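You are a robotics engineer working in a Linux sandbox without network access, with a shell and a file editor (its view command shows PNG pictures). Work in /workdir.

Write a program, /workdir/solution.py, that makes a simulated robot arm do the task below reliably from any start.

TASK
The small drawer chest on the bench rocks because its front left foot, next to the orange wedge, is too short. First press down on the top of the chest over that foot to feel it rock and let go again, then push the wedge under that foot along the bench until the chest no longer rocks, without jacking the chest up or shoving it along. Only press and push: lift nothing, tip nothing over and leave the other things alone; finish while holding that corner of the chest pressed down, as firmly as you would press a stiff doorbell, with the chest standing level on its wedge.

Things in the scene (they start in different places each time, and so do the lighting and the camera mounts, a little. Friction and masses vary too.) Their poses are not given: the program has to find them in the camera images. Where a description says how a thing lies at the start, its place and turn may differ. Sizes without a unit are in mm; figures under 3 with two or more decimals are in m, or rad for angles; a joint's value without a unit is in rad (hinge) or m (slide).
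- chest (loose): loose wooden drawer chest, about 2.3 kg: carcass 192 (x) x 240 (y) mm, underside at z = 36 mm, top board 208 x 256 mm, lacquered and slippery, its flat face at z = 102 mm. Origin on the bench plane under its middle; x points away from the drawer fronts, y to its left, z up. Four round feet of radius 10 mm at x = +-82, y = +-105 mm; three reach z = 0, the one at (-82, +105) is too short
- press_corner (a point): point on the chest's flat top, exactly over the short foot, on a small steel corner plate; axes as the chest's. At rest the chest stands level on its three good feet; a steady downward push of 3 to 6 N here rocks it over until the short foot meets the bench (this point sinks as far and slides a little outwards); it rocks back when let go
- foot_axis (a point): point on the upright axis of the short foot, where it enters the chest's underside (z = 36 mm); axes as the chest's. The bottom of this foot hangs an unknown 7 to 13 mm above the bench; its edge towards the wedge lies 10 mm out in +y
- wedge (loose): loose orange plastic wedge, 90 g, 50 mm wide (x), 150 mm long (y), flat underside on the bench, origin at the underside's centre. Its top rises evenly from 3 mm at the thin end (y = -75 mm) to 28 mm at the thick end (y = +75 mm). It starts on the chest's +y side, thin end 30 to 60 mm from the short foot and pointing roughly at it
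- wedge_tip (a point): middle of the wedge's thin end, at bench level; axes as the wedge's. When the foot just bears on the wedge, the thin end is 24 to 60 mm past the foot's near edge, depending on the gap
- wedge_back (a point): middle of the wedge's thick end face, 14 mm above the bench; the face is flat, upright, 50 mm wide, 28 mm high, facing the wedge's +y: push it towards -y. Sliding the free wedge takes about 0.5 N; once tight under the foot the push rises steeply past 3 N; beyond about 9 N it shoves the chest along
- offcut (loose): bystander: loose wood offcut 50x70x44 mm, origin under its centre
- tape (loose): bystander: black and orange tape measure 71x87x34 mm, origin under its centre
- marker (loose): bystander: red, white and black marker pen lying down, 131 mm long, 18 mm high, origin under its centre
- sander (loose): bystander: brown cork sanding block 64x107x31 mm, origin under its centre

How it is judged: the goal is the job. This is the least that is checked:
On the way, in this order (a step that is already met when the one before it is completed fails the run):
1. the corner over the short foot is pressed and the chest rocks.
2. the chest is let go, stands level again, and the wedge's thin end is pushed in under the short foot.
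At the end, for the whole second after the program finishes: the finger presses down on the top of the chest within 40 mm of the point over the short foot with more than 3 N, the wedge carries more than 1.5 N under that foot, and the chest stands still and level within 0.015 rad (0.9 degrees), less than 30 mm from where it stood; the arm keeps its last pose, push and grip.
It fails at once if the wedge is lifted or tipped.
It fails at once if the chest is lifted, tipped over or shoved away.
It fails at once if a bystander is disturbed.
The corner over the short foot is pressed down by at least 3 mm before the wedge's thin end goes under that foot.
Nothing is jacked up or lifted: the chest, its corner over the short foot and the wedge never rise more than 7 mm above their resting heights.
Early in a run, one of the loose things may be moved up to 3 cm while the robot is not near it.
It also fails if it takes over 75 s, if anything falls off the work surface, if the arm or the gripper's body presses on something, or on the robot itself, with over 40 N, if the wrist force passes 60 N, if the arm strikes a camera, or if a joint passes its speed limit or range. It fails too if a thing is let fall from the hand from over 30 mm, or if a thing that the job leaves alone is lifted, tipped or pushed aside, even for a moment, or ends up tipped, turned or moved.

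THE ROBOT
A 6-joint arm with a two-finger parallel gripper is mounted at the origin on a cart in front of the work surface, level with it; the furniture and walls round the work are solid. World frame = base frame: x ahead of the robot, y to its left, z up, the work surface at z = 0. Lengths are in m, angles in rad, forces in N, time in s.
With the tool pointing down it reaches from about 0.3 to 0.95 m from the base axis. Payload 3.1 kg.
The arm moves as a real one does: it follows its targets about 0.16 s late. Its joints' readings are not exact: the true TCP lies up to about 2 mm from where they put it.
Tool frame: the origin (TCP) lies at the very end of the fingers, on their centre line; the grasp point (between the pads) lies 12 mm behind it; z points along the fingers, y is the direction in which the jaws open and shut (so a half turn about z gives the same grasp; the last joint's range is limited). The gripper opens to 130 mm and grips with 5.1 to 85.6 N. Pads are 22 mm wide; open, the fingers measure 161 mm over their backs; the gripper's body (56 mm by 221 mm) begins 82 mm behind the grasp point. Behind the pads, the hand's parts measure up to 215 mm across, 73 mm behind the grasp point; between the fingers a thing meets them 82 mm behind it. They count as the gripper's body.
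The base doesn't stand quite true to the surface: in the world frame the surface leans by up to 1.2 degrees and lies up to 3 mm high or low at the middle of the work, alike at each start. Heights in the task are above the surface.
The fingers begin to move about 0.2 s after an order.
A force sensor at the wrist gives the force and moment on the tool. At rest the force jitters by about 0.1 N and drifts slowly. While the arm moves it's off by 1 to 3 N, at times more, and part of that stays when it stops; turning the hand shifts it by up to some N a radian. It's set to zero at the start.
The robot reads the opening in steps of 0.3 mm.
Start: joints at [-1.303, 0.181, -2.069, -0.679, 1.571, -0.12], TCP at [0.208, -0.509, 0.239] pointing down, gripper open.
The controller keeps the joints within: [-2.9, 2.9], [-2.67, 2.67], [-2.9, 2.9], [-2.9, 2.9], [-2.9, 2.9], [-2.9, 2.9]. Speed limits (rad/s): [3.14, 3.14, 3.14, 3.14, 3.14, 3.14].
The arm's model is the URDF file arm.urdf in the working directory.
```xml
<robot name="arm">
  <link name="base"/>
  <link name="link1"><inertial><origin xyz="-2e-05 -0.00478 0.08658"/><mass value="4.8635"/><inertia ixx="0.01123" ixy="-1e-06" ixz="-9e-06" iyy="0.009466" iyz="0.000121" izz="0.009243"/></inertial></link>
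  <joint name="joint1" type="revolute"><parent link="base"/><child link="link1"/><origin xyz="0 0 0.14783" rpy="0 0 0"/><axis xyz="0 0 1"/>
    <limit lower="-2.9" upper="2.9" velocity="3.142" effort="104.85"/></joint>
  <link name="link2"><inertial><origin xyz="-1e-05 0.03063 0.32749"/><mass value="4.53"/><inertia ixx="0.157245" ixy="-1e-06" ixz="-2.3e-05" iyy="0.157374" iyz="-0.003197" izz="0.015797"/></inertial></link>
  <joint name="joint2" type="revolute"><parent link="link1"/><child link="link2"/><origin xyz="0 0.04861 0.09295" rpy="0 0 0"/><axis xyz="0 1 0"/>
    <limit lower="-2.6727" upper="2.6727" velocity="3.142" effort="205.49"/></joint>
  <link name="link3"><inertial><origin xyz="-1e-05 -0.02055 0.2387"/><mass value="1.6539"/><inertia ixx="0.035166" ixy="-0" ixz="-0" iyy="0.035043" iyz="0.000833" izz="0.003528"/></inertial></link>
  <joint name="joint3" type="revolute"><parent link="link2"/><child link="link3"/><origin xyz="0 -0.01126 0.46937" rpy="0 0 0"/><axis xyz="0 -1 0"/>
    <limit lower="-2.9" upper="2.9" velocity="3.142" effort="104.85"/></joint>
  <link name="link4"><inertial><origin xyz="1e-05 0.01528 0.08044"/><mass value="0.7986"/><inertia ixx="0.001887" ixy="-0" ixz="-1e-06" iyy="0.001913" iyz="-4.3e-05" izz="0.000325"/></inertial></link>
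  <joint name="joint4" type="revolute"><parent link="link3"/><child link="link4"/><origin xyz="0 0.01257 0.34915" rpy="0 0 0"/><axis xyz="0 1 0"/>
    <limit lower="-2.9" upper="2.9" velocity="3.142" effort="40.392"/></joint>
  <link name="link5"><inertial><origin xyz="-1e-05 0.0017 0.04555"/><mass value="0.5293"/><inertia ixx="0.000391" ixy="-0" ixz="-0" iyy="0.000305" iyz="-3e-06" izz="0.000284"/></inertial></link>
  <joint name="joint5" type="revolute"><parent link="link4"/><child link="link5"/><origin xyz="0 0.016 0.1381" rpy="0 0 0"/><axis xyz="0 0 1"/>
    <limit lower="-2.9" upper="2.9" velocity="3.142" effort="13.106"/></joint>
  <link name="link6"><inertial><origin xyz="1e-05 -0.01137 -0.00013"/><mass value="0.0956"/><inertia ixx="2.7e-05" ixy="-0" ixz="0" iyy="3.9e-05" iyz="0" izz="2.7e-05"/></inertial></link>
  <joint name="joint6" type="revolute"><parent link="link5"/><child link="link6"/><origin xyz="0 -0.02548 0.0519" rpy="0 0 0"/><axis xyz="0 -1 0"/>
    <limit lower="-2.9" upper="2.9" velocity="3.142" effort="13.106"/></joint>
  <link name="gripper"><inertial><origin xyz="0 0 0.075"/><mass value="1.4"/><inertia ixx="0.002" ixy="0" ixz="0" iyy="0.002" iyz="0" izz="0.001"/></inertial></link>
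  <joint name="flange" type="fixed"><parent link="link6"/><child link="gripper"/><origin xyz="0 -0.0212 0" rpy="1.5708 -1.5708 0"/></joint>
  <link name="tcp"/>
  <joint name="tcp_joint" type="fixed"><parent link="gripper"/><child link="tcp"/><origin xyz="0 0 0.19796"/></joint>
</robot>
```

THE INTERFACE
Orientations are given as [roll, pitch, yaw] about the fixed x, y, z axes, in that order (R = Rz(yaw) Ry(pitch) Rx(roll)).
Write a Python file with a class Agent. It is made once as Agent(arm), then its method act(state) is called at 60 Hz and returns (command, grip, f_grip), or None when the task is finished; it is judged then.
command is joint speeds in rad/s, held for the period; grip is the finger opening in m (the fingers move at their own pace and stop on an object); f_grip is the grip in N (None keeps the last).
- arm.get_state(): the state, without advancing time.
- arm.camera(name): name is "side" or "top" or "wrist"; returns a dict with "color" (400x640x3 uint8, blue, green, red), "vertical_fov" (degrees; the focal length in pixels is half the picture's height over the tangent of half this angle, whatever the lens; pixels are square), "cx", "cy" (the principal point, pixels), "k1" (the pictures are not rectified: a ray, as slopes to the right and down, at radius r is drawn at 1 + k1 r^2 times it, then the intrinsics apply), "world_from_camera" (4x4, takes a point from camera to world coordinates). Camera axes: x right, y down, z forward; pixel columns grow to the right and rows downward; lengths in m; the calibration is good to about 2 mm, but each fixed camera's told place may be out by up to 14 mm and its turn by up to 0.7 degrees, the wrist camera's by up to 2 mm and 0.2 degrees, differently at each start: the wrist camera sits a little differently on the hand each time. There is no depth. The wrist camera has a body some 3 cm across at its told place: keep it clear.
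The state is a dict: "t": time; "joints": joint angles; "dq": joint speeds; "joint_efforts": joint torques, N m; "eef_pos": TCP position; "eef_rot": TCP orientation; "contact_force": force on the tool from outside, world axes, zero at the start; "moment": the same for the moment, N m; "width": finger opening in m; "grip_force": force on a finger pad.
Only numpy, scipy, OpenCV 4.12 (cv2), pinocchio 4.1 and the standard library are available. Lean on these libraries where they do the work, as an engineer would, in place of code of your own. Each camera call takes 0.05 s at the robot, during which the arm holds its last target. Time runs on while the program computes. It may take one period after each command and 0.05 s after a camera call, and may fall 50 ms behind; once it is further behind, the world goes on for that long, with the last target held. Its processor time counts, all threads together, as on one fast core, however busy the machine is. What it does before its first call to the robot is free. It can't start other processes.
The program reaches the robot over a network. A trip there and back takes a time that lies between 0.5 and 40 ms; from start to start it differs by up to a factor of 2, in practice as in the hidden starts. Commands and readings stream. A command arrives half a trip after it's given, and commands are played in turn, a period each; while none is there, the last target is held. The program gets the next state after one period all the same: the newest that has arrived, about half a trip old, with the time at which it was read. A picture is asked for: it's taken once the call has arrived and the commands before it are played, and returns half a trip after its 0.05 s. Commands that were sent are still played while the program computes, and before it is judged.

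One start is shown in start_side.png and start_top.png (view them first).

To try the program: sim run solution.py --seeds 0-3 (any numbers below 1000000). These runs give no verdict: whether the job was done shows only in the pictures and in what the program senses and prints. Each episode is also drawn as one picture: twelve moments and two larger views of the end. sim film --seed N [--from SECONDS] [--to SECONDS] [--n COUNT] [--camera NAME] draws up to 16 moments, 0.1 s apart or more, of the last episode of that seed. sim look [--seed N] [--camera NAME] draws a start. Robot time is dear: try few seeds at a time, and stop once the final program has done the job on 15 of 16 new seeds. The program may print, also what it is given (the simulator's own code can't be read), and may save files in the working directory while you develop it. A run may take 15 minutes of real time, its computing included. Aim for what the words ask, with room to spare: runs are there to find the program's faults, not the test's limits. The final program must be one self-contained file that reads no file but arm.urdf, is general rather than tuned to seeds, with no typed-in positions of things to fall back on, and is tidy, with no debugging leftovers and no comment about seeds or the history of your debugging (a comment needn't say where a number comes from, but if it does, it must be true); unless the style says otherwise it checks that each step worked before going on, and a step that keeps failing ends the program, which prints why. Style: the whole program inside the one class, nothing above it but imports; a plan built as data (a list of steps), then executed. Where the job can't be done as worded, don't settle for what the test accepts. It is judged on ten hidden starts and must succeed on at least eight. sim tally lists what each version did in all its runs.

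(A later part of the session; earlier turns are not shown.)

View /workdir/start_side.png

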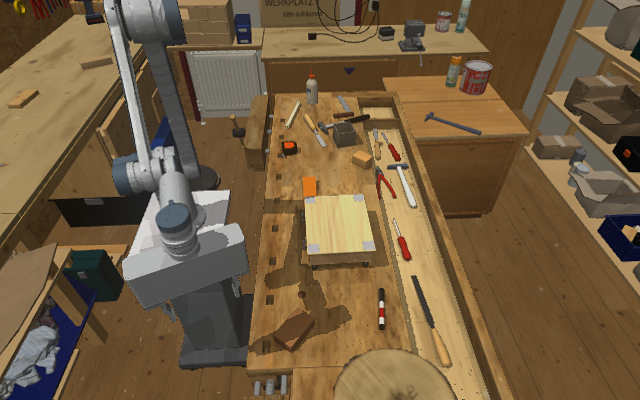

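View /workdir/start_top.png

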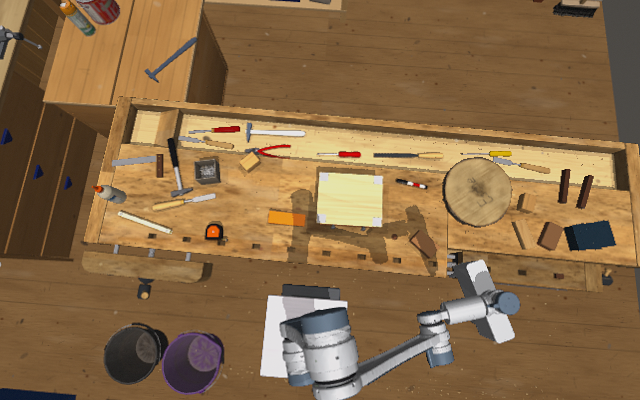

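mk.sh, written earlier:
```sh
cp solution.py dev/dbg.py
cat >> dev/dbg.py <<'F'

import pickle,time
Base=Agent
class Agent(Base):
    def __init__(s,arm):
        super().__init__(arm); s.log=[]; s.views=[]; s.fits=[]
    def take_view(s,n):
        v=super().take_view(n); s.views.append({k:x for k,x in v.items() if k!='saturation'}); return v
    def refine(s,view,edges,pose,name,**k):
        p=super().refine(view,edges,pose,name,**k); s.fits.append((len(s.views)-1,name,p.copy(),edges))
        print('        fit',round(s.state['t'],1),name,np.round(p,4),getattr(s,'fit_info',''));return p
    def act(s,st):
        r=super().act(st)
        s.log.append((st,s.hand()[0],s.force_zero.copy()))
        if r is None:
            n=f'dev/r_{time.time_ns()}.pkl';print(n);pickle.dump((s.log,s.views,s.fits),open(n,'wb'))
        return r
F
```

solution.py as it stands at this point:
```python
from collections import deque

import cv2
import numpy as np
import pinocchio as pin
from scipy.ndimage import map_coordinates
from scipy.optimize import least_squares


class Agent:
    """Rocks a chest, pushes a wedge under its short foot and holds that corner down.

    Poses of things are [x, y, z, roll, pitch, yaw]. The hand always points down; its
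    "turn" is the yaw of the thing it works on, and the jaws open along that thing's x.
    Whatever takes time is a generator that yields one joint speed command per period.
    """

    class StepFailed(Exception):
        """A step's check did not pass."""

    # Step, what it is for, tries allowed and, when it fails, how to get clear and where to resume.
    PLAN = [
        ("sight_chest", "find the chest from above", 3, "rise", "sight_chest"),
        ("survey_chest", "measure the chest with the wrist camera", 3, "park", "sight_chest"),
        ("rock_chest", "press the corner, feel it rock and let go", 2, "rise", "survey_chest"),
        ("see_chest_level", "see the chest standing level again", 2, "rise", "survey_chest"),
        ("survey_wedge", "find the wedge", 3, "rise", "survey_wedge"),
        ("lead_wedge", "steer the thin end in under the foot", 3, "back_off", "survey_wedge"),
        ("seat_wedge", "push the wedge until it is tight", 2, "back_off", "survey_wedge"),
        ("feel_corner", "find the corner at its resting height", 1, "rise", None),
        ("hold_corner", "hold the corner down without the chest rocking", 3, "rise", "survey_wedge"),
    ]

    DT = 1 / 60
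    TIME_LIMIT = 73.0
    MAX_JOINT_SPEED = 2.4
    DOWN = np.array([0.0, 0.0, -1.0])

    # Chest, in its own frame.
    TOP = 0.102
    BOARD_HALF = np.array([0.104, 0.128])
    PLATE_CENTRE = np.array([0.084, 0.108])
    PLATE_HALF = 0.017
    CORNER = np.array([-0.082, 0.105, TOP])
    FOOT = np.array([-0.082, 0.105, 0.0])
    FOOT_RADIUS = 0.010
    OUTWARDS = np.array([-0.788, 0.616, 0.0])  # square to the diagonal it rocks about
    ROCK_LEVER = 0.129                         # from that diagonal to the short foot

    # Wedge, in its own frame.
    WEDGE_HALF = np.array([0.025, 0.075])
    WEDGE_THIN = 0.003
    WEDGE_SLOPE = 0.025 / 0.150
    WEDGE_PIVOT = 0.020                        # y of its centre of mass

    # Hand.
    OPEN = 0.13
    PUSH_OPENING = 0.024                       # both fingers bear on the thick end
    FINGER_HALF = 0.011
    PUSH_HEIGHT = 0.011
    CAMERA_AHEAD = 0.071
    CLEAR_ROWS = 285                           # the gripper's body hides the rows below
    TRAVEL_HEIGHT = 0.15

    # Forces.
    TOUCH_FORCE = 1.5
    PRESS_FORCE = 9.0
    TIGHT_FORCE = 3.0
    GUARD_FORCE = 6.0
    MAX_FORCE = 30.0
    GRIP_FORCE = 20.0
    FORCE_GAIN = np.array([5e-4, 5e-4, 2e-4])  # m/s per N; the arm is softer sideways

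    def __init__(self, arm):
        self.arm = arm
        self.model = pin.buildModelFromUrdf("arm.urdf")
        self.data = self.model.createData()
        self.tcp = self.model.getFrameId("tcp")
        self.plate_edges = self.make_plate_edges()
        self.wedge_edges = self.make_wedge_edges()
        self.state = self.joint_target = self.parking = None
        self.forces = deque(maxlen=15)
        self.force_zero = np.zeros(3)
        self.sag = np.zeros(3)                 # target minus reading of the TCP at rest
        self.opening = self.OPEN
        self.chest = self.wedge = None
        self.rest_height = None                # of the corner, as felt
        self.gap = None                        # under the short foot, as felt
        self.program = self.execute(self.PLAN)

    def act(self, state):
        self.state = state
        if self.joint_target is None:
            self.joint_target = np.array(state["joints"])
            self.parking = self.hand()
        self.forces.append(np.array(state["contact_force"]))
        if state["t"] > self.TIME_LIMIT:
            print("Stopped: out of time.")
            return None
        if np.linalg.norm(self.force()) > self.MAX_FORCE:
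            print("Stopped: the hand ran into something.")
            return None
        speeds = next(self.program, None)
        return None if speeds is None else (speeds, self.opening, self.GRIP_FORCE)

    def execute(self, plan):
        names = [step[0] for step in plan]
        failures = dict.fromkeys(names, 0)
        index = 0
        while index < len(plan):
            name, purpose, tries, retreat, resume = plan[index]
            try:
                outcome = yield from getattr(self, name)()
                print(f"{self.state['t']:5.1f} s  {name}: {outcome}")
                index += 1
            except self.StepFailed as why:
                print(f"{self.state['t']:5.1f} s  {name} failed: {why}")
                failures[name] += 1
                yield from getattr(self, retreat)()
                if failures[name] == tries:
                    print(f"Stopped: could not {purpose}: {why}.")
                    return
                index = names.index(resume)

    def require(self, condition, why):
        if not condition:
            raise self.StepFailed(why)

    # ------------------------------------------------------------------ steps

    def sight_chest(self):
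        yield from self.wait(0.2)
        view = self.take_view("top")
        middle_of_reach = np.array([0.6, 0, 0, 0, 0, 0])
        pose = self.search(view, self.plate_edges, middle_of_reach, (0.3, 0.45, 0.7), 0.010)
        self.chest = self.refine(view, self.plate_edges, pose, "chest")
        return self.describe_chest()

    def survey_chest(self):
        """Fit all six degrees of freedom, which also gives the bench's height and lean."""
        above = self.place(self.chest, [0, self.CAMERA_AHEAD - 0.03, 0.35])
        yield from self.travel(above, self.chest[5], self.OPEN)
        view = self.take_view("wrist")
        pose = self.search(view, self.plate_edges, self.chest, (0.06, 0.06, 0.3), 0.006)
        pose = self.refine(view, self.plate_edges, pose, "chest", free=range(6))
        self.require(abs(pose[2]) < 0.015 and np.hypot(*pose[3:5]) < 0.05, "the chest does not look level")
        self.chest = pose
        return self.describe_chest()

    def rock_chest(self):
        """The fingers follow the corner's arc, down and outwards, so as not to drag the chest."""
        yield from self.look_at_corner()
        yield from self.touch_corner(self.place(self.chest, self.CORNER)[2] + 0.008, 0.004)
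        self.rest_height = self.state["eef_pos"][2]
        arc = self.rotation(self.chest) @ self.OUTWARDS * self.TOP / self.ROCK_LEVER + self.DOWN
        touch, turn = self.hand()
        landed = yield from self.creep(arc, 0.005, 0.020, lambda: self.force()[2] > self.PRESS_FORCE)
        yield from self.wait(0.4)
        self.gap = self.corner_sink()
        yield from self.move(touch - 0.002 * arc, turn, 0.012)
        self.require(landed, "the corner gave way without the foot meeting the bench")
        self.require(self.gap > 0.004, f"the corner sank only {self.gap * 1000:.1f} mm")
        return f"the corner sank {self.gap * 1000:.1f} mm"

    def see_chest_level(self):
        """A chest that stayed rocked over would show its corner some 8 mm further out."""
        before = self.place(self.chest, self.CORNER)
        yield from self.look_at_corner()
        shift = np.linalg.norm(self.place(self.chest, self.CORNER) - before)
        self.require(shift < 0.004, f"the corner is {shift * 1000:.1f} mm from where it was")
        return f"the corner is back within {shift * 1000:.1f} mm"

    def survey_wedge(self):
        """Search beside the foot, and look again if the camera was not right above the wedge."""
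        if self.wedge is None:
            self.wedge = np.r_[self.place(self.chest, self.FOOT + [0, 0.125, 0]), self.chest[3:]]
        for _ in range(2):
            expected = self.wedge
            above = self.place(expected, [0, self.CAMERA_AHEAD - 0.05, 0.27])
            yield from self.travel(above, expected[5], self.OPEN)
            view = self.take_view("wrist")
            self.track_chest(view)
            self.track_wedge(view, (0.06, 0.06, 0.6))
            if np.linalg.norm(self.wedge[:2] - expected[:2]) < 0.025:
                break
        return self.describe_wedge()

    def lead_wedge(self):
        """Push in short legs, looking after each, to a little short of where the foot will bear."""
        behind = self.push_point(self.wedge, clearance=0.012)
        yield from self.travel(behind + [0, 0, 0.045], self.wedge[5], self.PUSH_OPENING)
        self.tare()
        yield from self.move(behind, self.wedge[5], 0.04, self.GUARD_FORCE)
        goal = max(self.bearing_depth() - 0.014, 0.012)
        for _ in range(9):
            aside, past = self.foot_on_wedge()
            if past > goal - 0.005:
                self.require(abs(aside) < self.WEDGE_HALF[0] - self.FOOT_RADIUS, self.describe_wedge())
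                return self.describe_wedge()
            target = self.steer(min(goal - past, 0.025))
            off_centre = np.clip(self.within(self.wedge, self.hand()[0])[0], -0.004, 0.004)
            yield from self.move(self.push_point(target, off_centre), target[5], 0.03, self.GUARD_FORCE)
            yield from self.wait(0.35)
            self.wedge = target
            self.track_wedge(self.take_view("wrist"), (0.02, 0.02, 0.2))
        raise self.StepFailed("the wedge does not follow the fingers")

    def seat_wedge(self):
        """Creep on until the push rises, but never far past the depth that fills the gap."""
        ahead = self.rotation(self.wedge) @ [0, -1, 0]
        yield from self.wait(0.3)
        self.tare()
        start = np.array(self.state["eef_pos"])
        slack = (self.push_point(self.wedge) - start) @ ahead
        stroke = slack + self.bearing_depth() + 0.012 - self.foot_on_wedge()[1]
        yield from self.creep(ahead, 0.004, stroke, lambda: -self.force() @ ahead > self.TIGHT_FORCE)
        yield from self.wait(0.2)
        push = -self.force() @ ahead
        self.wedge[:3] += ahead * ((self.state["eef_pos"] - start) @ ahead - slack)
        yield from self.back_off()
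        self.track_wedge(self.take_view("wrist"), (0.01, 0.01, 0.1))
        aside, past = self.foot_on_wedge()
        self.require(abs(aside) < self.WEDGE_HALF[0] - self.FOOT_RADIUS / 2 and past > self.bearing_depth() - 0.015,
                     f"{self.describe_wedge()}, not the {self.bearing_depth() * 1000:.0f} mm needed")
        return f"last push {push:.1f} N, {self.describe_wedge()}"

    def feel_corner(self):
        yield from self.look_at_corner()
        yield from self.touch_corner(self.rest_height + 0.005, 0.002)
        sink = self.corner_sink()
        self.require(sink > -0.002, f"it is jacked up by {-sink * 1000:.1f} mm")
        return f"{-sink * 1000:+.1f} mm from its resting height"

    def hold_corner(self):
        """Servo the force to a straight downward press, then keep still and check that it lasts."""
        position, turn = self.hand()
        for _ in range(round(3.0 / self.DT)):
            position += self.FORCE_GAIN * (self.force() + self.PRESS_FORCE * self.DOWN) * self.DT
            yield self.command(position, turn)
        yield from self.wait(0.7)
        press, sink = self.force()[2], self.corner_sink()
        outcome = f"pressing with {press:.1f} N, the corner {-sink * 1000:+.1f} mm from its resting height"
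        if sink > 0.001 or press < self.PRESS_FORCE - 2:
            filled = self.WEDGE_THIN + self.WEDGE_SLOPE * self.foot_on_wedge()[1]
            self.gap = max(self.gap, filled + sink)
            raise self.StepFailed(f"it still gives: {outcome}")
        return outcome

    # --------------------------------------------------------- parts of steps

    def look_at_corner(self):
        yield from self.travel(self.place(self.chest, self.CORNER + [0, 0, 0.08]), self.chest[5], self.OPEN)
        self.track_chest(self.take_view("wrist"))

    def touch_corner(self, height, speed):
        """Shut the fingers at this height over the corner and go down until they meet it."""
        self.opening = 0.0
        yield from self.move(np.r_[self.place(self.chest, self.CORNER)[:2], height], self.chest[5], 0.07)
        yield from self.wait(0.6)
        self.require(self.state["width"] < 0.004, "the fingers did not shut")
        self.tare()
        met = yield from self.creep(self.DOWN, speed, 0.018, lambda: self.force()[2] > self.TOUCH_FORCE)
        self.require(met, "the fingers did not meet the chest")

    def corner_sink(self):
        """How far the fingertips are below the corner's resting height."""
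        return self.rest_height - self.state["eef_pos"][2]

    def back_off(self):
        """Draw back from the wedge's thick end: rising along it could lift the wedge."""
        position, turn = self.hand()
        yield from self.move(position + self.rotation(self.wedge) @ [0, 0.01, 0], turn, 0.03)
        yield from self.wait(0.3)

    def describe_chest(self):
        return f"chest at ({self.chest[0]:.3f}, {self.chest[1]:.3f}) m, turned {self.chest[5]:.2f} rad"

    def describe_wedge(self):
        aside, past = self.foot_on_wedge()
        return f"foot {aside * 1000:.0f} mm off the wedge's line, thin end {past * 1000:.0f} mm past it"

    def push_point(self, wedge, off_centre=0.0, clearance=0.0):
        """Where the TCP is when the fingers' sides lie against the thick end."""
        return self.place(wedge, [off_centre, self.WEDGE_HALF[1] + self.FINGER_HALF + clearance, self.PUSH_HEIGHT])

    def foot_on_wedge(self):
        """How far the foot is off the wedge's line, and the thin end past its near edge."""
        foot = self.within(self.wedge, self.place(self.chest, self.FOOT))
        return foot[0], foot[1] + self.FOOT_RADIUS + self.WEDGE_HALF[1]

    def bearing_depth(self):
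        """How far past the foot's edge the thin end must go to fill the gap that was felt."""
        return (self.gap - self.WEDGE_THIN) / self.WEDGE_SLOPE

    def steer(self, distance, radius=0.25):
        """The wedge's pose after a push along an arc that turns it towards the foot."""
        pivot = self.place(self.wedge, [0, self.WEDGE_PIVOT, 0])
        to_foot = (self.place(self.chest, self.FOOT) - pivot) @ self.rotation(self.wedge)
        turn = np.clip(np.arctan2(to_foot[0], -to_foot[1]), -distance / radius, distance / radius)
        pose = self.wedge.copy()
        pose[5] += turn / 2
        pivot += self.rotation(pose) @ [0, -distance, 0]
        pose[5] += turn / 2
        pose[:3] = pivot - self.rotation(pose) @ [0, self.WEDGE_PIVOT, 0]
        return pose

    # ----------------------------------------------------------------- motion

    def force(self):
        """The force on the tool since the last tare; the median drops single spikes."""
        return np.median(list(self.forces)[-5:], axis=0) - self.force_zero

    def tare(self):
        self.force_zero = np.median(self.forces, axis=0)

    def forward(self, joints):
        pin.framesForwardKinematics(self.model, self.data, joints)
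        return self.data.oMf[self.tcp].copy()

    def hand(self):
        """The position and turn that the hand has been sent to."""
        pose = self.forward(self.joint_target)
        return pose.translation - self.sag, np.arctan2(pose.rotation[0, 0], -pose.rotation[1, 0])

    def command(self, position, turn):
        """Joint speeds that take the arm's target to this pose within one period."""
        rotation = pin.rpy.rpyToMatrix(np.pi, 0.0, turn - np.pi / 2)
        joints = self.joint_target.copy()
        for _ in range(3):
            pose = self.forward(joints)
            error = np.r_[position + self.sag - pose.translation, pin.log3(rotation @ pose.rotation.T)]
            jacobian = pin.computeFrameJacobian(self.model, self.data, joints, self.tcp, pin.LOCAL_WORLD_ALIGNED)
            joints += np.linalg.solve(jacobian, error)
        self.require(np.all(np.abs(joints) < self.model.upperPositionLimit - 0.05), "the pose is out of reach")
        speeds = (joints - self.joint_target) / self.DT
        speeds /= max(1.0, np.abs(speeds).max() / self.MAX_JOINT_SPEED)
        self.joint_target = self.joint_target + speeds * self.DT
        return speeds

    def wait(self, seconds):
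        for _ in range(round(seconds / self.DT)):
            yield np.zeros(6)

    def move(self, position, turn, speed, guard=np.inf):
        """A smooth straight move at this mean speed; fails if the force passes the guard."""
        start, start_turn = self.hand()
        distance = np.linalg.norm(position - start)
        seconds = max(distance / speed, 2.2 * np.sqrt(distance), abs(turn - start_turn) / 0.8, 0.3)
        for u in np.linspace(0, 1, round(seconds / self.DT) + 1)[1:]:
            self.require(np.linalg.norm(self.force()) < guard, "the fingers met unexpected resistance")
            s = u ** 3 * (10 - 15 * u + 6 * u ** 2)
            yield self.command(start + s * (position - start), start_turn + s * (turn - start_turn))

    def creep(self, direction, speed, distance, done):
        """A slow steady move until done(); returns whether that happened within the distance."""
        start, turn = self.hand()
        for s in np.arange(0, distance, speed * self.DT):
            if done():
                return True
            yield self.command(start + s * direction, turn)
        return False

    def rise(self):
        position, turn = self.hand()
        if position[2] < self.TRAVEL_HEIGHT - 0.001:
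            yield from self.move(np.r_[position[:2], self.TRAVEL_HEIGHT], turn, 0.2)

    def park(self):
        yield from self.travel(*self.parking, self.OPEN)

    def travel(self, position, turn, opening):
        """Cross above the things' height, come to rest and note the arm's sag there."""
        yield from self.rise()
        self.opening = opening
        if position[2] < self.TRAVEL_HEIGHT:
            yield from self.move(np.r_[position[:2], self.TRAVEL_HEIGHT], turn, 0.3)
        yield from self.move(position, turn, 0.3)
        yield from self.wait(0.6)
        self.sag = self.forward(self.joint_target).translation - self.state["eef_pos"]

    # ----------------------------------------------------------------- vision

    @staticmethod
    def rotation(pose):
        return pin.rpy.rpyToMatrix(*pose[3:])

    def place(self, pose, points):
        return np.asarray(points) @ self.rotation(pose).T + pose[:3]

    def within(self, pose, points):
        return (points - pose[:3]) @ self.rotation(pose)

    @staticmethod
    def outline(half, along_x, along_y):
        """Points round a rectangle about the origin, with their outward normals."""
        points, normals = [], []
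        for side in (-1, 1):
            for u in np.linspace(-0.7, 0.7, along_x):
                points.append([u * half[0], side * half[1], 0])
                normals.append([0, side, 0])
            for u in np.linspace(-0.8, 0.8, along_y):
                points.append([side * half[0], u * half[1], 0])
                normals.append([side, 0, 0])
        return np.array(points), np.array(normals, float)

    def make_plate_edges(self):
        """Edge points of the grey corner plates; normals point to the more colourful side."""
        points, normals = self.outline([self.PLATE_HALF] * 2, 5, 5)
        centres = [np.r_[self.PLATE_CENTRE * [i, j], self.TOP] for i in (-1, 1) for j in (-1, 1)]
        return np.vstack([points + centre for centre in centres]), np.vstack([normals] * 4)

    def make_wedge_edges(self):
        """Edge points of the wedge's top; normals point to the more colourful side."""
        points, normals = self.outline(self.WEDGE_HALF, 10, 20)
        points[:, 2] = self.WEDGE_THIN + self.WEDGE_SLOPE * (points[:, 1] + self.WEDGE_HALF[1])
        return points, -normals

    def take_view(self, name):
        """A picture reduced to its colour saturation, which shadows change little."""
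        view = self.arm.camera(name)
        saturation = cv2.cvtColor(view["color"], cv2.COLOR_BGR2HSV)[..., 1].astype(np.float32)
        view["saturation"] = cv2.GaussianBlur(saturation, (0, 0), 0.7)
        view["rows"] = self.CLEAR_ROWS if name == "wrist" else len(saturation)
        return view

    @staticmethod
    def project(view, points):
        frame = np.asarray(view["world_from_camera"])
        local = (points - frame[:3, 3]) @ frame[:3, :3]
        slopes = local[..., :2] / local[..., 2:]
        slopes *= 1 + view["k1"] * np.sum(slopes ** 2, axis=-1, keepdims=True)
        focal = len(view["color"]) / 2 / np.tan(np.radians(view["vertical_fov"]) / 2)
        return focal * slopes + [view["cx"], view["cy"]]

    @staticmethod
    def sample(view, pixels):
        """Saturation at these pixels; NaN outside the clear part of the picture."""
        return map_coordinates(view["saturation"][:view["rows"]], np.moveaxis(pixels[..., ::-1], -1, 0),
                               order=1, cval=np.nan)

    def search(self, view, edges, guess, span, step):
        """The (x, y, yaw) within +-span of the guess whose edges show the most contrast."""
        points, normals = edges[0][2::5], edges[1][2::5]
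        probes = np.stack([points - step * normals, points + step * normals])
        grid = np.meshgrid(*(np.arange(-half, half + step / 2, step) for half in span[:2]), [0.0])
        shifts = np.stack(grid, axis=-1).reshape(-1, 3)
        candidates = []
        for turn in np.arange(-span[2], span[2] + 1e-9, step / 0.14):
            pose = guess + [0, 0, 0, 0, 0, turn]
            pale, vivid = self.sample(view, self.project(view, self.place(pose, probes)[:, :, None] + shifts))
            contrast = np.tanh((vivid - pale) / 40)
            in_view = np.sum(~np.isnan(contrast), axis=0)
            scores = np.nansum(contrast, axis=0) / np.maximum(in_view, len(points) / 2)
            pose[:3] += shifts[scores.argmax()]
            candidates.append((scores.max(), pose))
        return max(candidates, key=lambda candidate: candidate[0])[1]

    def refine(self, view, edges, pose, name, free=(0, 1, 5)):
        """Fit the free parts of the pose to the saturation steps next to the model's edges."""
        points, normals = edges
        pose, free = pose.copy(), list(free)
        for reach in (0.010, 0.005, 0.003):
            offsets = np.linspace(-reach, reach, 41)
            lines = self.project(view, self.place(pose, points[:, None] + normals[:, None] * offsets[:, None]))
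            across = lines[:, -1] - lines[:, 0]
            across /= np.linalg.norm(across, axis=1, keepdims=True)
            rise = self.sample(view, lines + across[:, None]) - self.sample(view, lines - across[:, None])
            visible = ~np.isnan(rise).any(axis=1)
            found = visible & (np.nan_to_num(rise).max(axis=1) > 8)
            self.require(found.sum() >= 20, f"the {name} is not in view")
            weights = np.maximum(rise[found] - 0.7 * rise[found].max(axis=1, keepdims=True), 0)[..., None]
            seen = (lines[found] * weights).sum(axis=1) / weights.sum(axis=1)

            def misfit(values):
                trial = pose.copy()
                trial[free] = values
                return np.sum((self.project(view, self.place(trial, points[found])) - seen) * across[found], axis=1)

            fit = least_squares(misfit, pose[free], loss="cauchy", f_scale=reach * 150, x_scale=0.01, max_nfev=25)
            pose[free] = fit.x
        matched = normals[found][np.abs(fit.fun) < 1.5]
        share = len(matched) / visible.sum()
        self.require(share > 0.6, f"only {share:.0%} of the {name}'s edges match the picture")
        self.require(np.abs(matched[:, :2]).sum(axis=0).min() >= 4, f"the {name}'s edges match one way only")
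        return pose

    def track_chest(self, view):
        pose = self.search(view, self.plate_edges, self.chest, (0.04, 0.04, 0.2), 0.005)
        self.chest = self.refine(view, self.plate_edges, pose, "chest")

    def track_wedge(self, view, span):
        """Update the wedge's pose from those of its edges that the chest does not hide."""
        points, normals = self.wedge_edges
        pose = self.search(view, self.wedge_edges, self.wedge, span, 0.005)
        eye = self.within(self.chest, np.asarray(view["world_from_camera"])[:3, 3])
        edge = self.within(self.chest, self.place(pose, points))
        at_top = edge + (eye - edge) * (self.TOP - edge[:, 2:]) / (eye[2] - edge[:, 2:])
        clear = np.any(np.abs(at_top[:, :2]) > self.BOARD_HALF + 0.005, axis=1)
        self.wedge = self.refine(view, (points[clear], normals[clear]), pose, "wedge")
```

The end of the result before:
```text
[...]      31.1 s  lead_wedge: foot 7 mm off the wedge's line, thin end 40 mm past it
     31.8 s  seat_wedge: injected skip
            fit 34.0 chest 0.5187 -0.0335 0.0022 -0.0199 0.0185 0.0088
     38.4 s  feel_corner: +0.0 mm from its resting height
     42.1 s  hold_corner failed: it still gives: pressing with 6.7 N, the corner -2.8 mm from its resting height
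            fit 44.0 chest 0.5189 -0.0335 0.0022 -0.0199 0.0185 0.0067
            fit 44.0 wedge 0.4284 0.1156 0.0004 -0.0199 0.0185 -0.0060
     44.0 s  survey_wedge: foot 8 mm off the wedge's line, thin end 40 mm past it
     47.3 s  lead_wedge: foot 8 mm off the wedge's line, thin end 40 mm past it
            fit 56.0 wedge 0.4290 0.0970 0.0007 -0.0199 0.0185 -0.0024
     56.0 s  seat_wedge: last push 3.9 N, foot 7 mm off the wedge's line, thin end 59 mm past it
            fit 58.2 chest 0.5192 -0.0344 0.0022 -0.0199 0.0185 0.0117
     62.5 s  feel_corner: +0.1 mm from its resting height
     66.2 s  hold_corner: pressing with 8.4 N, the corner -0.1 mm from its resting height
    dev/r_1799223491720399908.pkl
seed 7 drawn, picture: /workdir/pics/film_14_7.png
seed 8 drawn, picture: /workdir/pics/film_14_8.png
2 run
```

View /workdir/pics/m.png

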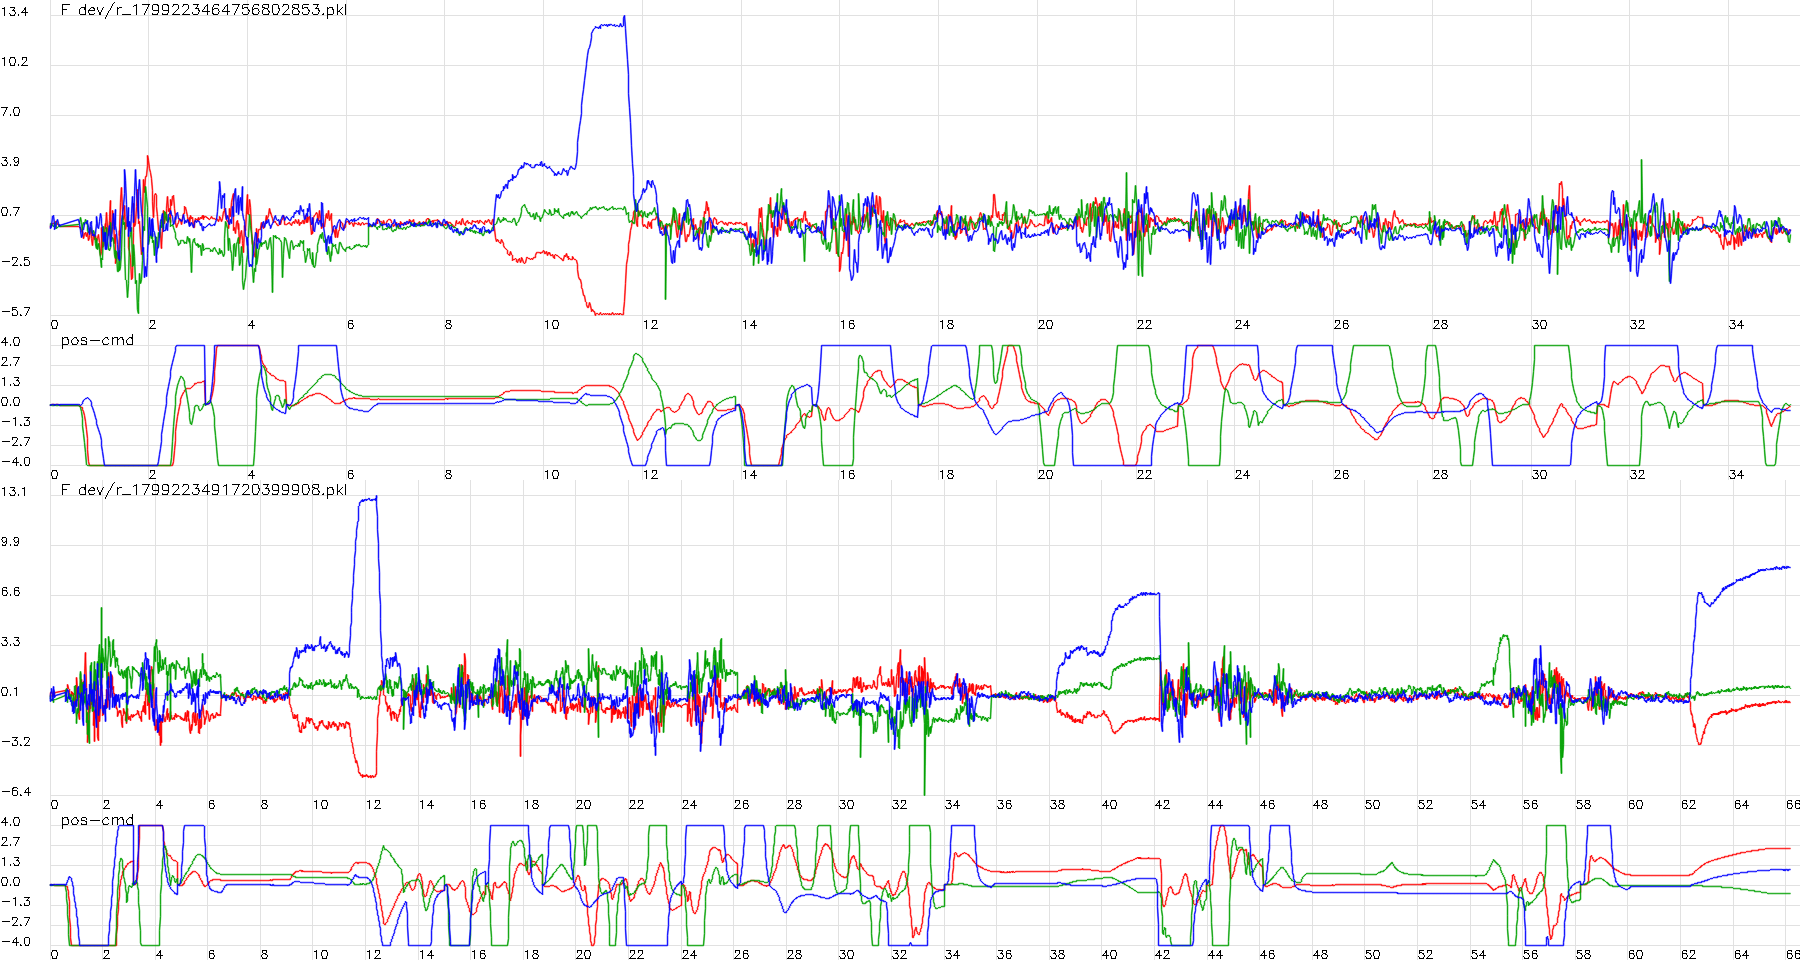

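```bash
cd /workdir; python3 - <<'E'
s=open('solution.py').read()
def rep(x,y):
    global s
    assert s.count(x)==1,x
    s=s.replace(x,y)
rep("def steer(self, distance, radius=0.25):","def steer(self, distance, radius=0.1):")
rep("round(3.0 / self.DT)","round(3.5 / self.DT)")
rep("self.PRESS_FORCE - 2:","self.PRESS_FORCE - 2.5:")
open('solution.py','w').write(s)
E
mv dev/r_* dev/old; sh dev/mk.sh; (cat dev/dbg.py; sed -n '/^B2=Agent/,/super().lead_wedge/p' dev/fault.py) > dev/fault2.py; sim run dev/fault2.py --seeds 7 | grep -v ' fit '
```

```text
seed 7: ran (46.76 s, 0.38 s of it while the program computed)
  peaks (forces smoothed over 0.04 s; joint_speed as a share of its limit): {'wrist_N': 14.47, 'joint_speed': 0.53}
  printed:
      0.2 s  sight_chest: chest at (0.569, -0.095) m, turned -0.17 rad
      3.1 s  survey_chest: chest at (0.562, -0.099) m, turned -0.17 rad
     12.4 s  rock_chest: the corner sank 8.4 mm
     13.9 s  see_chest_level: the corner is back within 0.1 mm
     15.4 s  survey_wedge: foot -18 mm off the wedge's line, thin end -30 mm past it
     20.0 s  lead_wedge failed: injected knock
     22.9 s  survey_wedge: foot -35 mm off the wedge's line, thin end -11 mm past it
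     28.6 s  lead_wedge: foot -6 mm off the wedge's line, thin end 21 mm past it
     34.7 s  seat_wedge: last push 4.1 N, foot -7 mm off the wedge's line, thin end 38 mm past it
     41.2 s  feel_corner: +0.2 mm from its resting height
     45.4 s  hold_corner: pressing with 8.2 N, the corner -0.1 mm from its resting height
    dev/r_1799223543891253224.pkl
seed 7 drawn, picture: /workdir/pics/film_15_7.png
1 run
```

```bash
cd /workdir; sim run solution.py --seeds 100-107
```

```text
seed 100: ran (53.91 s, 0.29 s of it while the program computed)
  peaks (forces smoothed over 0.04 s; joint_speed as a share of its limit): {'wrist_N': 16.42, 'joint_speed': 0.58}
  printed:
      0.2 s  sight_chest: chest at (0.503, 0.006) m, turned -0.23 rad
      3.3 s  survey_chest: chest at (0.506, 0.023) m, turned -0.24 rad
     13.6 s  rock_chest: the corner sank 12.4 mm
     15.1 s  see_chest_level: the corner is back within 0.1 mm
     16.6 s  survey_wedge: foot -10 mm off the wedge's line, thin end -55 mm past it
     25.1 s  lead_wedge: foot -1 mm off the wedge's line, thin end 44 mm past it
     31.2 s  seat_wedge failed: the wedge's edges match one way only
     34.2 s  survey_wedge: foot -3 mm off the wedge's line, thin end 62 mm past it
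     37.5 s  lead_wedge: foot -3 mm off the wedge's line, thin end 62 mm past it
     42.0 s  seat_wedge: last push 5.0 N, foot -1 mm off the wedge's line, thin end 63 mm past it
     48.4 s  feel_corner: +0.2 mm from its resting height
     52.6 s  hold_corner: pressing with 8.4 N, the corner +0.0 mm from its resting height
seed 101: ran (40.36 s, 0.26 s of it while the program computed)
  peaks (forces smoothed over 0.04 s; joint_speed as a share of its limit): {'wrist_N': 13.79, 'joint_speed': 0.51}
  printed:
      0.2 s  sight_chest: chest at (0.519, -0.108) m, turned -0.05 rad
      3.0 s  survey_chest: chest at (0.514, -0.108) m, turned -0.05 rad
     12.0 s  rock_chest: the corner sank 8.6 mm
     13.4 s  see_chest_level: the corner is back within 0.1 mm
     15.0 s  survey_wedge: foot -29 mm off the wedge's line, thin end -56 mm past it
     22.5 s  lead_wedge: foot -1 mm off the wedge's line, thin end 19 mm past it
     28.4 s  seat_wedge: last push 4.0 N, foot -1 mm off the wedge's line, thin end 37 mm past it
     34.9 s  feel_corner: +0.1 mm from its resting height
     39.1 s  hold_corner: pressing with 8.6 N, the corner -0.1 mm from its resting height
seed 102: ran (41.9 s, 0.3 s of it while the program computed)
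  peaks (forces smoothed over 0.04 s; joint_speed as a share of its limit): {'wrist_N': 14.36, 'joint_speed': 0.52}
  printed:
      0.2 s  sight_chest: chest at (0.577, -0.037) m, turned -0.15 rad
      3.3 s  survey_chest: chest at (0.559, -0.050) m, turned -0.15 rad
     12.7 s  rock_chest: the corner sank 10.6 mm
     14.1 s  see_chest_level: the corner is back within 0.1 mm
     15.7 s  survey_wedge: foot -20 mm off the wedge's line, thin end -56 mm past it
     24.0 s  lead_wedge: foot -1 mm off the wedge's line, thin end 36 mm past it
     29.9 s  seat_wedge: last push 3.7 N, foot -1 mm off the wedge's line, thin end 53 mm past it
     36.4 s  feel_corner: +0.1 mm from its resting height
     40.6 s  hold_corner: pressing with 8.4 N, the corner -0.1 mm from its resting height
seed 103: ran (42.46 s, 0.32 s of it while the program computed)
  peaks (forces smoothed over 0.04 s; joint_speed as a share of its limit): {'wrist_N': 13.72, 'joint_speed': 0.45}
  printed:
      0.2 s  sight_chest: chest at (0.583, -0.159) m, turned 0.04 rad
      3.0 s  survey_chest: chest at (0.576, -0.187) m, turned 0.03 rad
     13.4 s  rock_chest: the corner sank 11.7 mm
     14.9 s  see_chest_level: the corner is back within 0.2 mm
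     16.4 s  survey_wedge: foot -1 mm off the wedge's line, thin end -40 mm past it
     23.8 s  lead_wedge: foot -1 mm off the wedge's line, thin end 39 mm past it
     30.4 s  seat_wedge: last push 3.6 N, foot -0 mm off the wedge's line, thin end 59 mm past it
     37.0 s  feel_corner: +0.1 mm from its resting height
     41.2 s  hold_corner: pressing with 8.3 N, the corner -0.1 mm from its resting height
seed 104: ran (40.77 s, 0.29 s of it while the program computed)
  peaks (forces smoothed over 0.04 s; joint_speed as a share of its limit): {'wrist_N': 15.7, 'joint_speed': 0.56}
  printed:
      0.2 s  sight_chest: chest at (0.511, -0.014) m, turned -0.20 rad
      3.2 s  survey_chest: chest at (0.523, -0.024) m, turned -0.21 rad
     12.4 s  rock_chest: the corner sank 9.0 mm
     13.9 s  see_chest_level: the corner is back within 0.3 mm
     15.4 s  survey_wedge: foot -10 mm off the wedge's line, thin end -53 mm past it
     22.8 s  lead_wedge: foot -1 mm off the wedge's line, thin end 23 mm past it
     28.8 s  seat_wedge: last push 3.5 N, foot -1 mm off the wedge's line, thin end 40 mm past it
     35.3 s  feel_corner: +0.1 mm from its resting height
     39.5 s  hold_corner: pressing with 8.4 N, the corner -0.1 mm from its resting height
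seed 105: ran (41.67 s, 0.31 s of it while the program computed)
  peaks (forces smoothed over 0.04 s; joint_speed as a share of its limit): {'wrist_N': 13.77, 'joint_speed': 0.49}
  printed:
      0.2 s  sight_chest: chest at (0.622, 0.025) m, turned -0.09 rad
      3.6 s  survey_chest: chest at (0.604, 0.002) m, turned -0.08 rad
     13.1 s  rock_chest: the corner sank 9.1 mm
     14.6 s  see_chest_level: the corner is back within 0.1 mm
     16.1 s  survey_wedge: foot 0 mm off the wedge's line, thin end -58 mm past it
     23.7 s  lead_wedge: foot -2 mm off the wedge's line, thin end 24 mm past it
     29.6 s  seat_wedge: last push 3.7 N, foot -2 mm off the wedge's line, thin end 42 mm past it
     36.2 s  feel_corner: +0.1 mm from its resting height
     40.4 s  hold_corner: pressing with 8.3 N, the corner -0.1 mm from its resting height
seed 106: ran (42.83 s, 0.28 s of it while the program computed)
  peaks (forces smoothed over 0.04 s; joint_speed as a share of its limit): {'wrist_N': 14.29, 'joint_speed': 0.52}
  printed:
      0.2 s  sight_chest: chest at (0.551, -0.065) m, turned -0.10 rad
      3.1 s  survey_chest: chest at (0.550, -0.061) m, turned -0.10 rad
     13.8 s  rock_chest: the corner sank 12.2 mm
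     15.3 s  see_chest_level: the corner is back within 0.0 mm
     16.8 s  survey_wedge: foot 12 mm off the wedge's line, thin end -40 mm past it
     24.3 s  lead_wedge: foot -2 mm off the wedge's line, thin end 42 mm past it
     30.9 s  seat_wedge: last push 3.7 N, foot -2 mm off the wedge's line, thin end 62 mm past it
     37.3 s  feel_corner: +0.2 mm from its resting height
     41.5 s  hold_corner: pressing with 8.4 N, the corner -0.1 mm from its resting height
seed 107: ran (39.77 s, 0.28 s of it while the program computed)
  peaks (forces smoothed over 0.04 s; joint_speed as a share of its limit): {'wrist_N': 14.3, 'joint_speed': 0.49}
  printed:
      0.2 s  sight_chest: chest at (0.514, -0.123) m, turned -0.01 rad
      2.9 s  survey_chest: chest at (0.512, -0.116) m, turned -0.01 rad
     12.2 s  rock_chest: the corner sank 9.6 mm
     13.6 s  see_chest_level: the corner is back within 0.1 mm
     15.2 s  survey_wedge: foot 21 mm off the wedge's line, thin end -43 mm past it
     22.4 s  lead_wedge: foot -1 mm off the wedge's line, thin end 28 mm past it
     27.8 s  seat_wedge: last push 4.3 N, foot -1 mm off the wedge's line, thin end 44 mm past it
     34.3 s  feel_corner: +0.1 mm from its resting height
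     38.5 s  hold_corner: pressing with 8.5 N, the corner -0.1 mm from its resting height
seed 100 drawn, picture: /workdir/pics/film_23_100.png
seed 101 drawn, picture: /workdir/pics/film_23_101.png
seed 102 drawn, picture: /workdir/pics/film_23_102.png
seed 103 drawn, picture: /workdir/pics/film_23_103.png
seed 104 drawn, picture: /workdir/pics/film_23_104.png
seed 105 drawn, picture: /workdir/pics/film_23_105.png
seed 106 drawn, picture: /workdir/pics/film_23_106.png
seed 107 drawn, picture: /workdir/pics/film_23_107.png
8 run
```

```bash
cd /workdir; sim film --seed 100 --from 30.2 --to 31.4 --n 4 --camera wrist
```

```text
picture: /workdir/pics/part_0_100.png
```

View /workdir/pics/part_0_100.png

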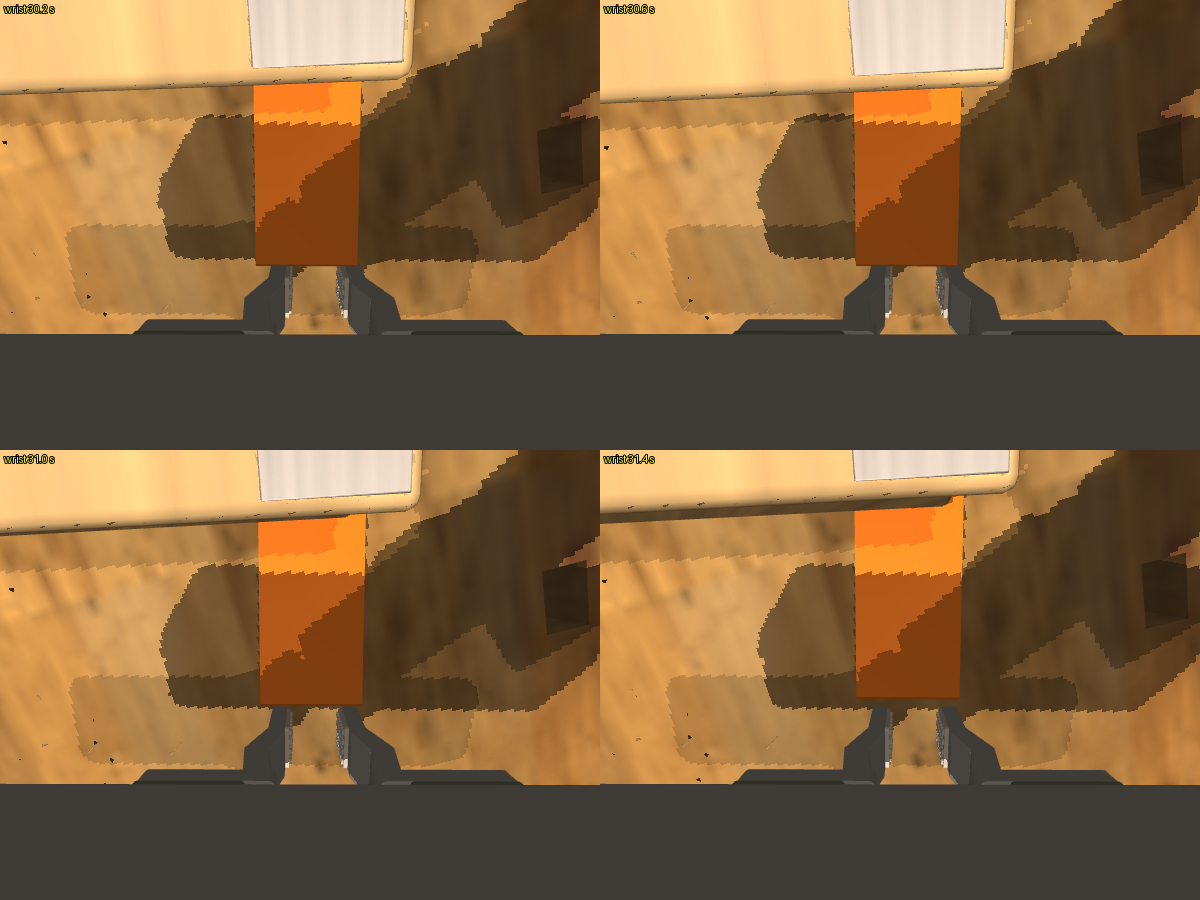

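```bash
cd /workdir; python3 - <<'E'
s=open('solution.py').read()
def rep(x,y):
    global s
    assert s.count(x)==1,x
    s=s.replace(x,y)
rep('''        yield from self.back_off()
        self.track_wedge(self.take_view("wrist"), (0.01, 0.01, 0.1))
''','''        self.track_wedge(self.take_view("wrist"), (0.01, 0.01, 0.1))
''')
rep('''        return f"last push''','''        yield from self.back_off()
        return f"last push''')
s=s[:s.index('    def track_wedge')]+'''    def track_wedge(self, view, span):
        pose = self.search(view, self.unhidden_wedge_edges(view, self.wedge), self.wedge, span, 0.005)
        self.wedge = self.refine(view, self.unhidden_wedge_edges(view, pose), pose, "wedge")

    def unhidden_wedge_edges(self, view, pose):
        """The wedge's edge points whose sight lines pass clear of the chest's top board."""
        points, normals = self.wedge_edges
        eye = self.within(self.chest, np.asarray(view["world_from_camera"])[:3, 3])
        edge = self.within(self.chest, self.place(pose, points))
        at_top = edge + (eye - edge) * (self.TOP - edge[:, 2:]) / (eye[2] - edge[:, 2:])
        clear = np.any(np.abs(at_top[:, :2]) > self.BOARD_HALF + 0.005, axis=1)
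        return points[clear], normals[clear]
'''
open('solution.py','w').write(s)
E
cat > dev/off2.py <<'E'
import sys,pickle,glob,numpy as np
sys.path.insert(0,'.')
from solution import Agent
class A:
    def camera(s,n): return dict(s.p)
rng=np.random.default_rng(0);arm=A();a=Agent(arm);n=bad=0
for f in sorted(glob.glob('dev/old/r_*')+glob.glob('dev/r_*'),key=lambda x:x[-23:])[2:]:
    L,V,F=pickle.load(open(f,'rb'))
    for k,name,p,e in F:
        if name=='chest': a.chest=p;continue
        arm.p=V[k];v=a.take_view('wrist');high=V[k]['world_from_camera'][2,3]>.3
        for _ in range(10):
            a.wedge=p+rng.uniform(-1,1,6)*([.045,.045,0,0,0,.4] if high else [.008,.008,0,0,0,.08]);n+=1
            try: a.track_wedge(v,(.06,.06,.6) if high else (.02,.02,.2));d=np.linalg.norm(a.wedge[:2]-p[:2]);assert d<.002,d
            except Exception as x: bad+=1;print(f,k,high,repr(x))
print(n,bad)
E
python3 dev/off2.py
```

```text
dev/old/r_1799223400664536360.pkl 5 False StepFailed("the wedge's edges match one way only")
dev/old/r_1799223404516797896.pkl 8 False AssertionError(np.float64(0.0030317314232459133))
dev/old/r_1799223404516797896.pkl 8 False AssertionError(np.float64(0.0030321575900681135))
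dev/old/r_1799223404516797896.pkl 8 False AssertionError(np.float64(0.0030321516344849067))
dev/old/r_1799223491720399908.pkl 11 False AssertionError(np.float64(0.004437498460928012))
dev/old/r_1799223491720399908.pkl 11 False AssertionError(np.float64(0.004446120717774533))
dev/r_1799223543891253224.pkl 8 False AssertionError(np.float64(0.002806188153447323))
dev/r_1799223543891253224.pkl 8 False AssertionError(np.float64(0.0027858078760321153))
370 8
```

```bash
cd /workdir; python3 - <<'E'
s=open('solution.py').read()
def rep(x,y):
    global s
    assert s.count(x)==1,x
    s=s.replace(x,y)
rep("def search(self, view, edges, guess, span, step):","def search(self, view, edges, guess, span, step, stride=5):")
rep("points, normals = edges[0][2::5], edges[1][2::5]","points, normals = (part[stride // 2::stride] for part in edges)")
rep("self.wedge, span, 0.005)","self.wedge, span, 0.004, stride=2)")
rep("self.outline(self.WEDGE_HALF, 10, 20)","self.outline(self.WEDGE_HALF, 14, 20)")
open('solution.py','w').write(s)
E
time python3 dev/off2.py
```

```text
dev/old/r_1799223404516797896.pkl 8 False AssertionError(np.float64(0.0029763473863023146))
dev/old/r_1799223404516797896.pkl 8 False AssertionError(np.float64(0.002978228671795664))
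dev/old/r_1799223491720399908.pkl 11 False AssertionError(np.float64(0.004344856299186222))
dev/old/r_1799223491720399908.pkl 11 False AssertionError(np.float64(0.004350830822492167))
dev/r_1799223543891253224.pkl 8 False AssertionError(np.float64(0.0027675313331322598))
370 5

real	0m26.420s
user	0m26.026s
sys	0m1.028s
```

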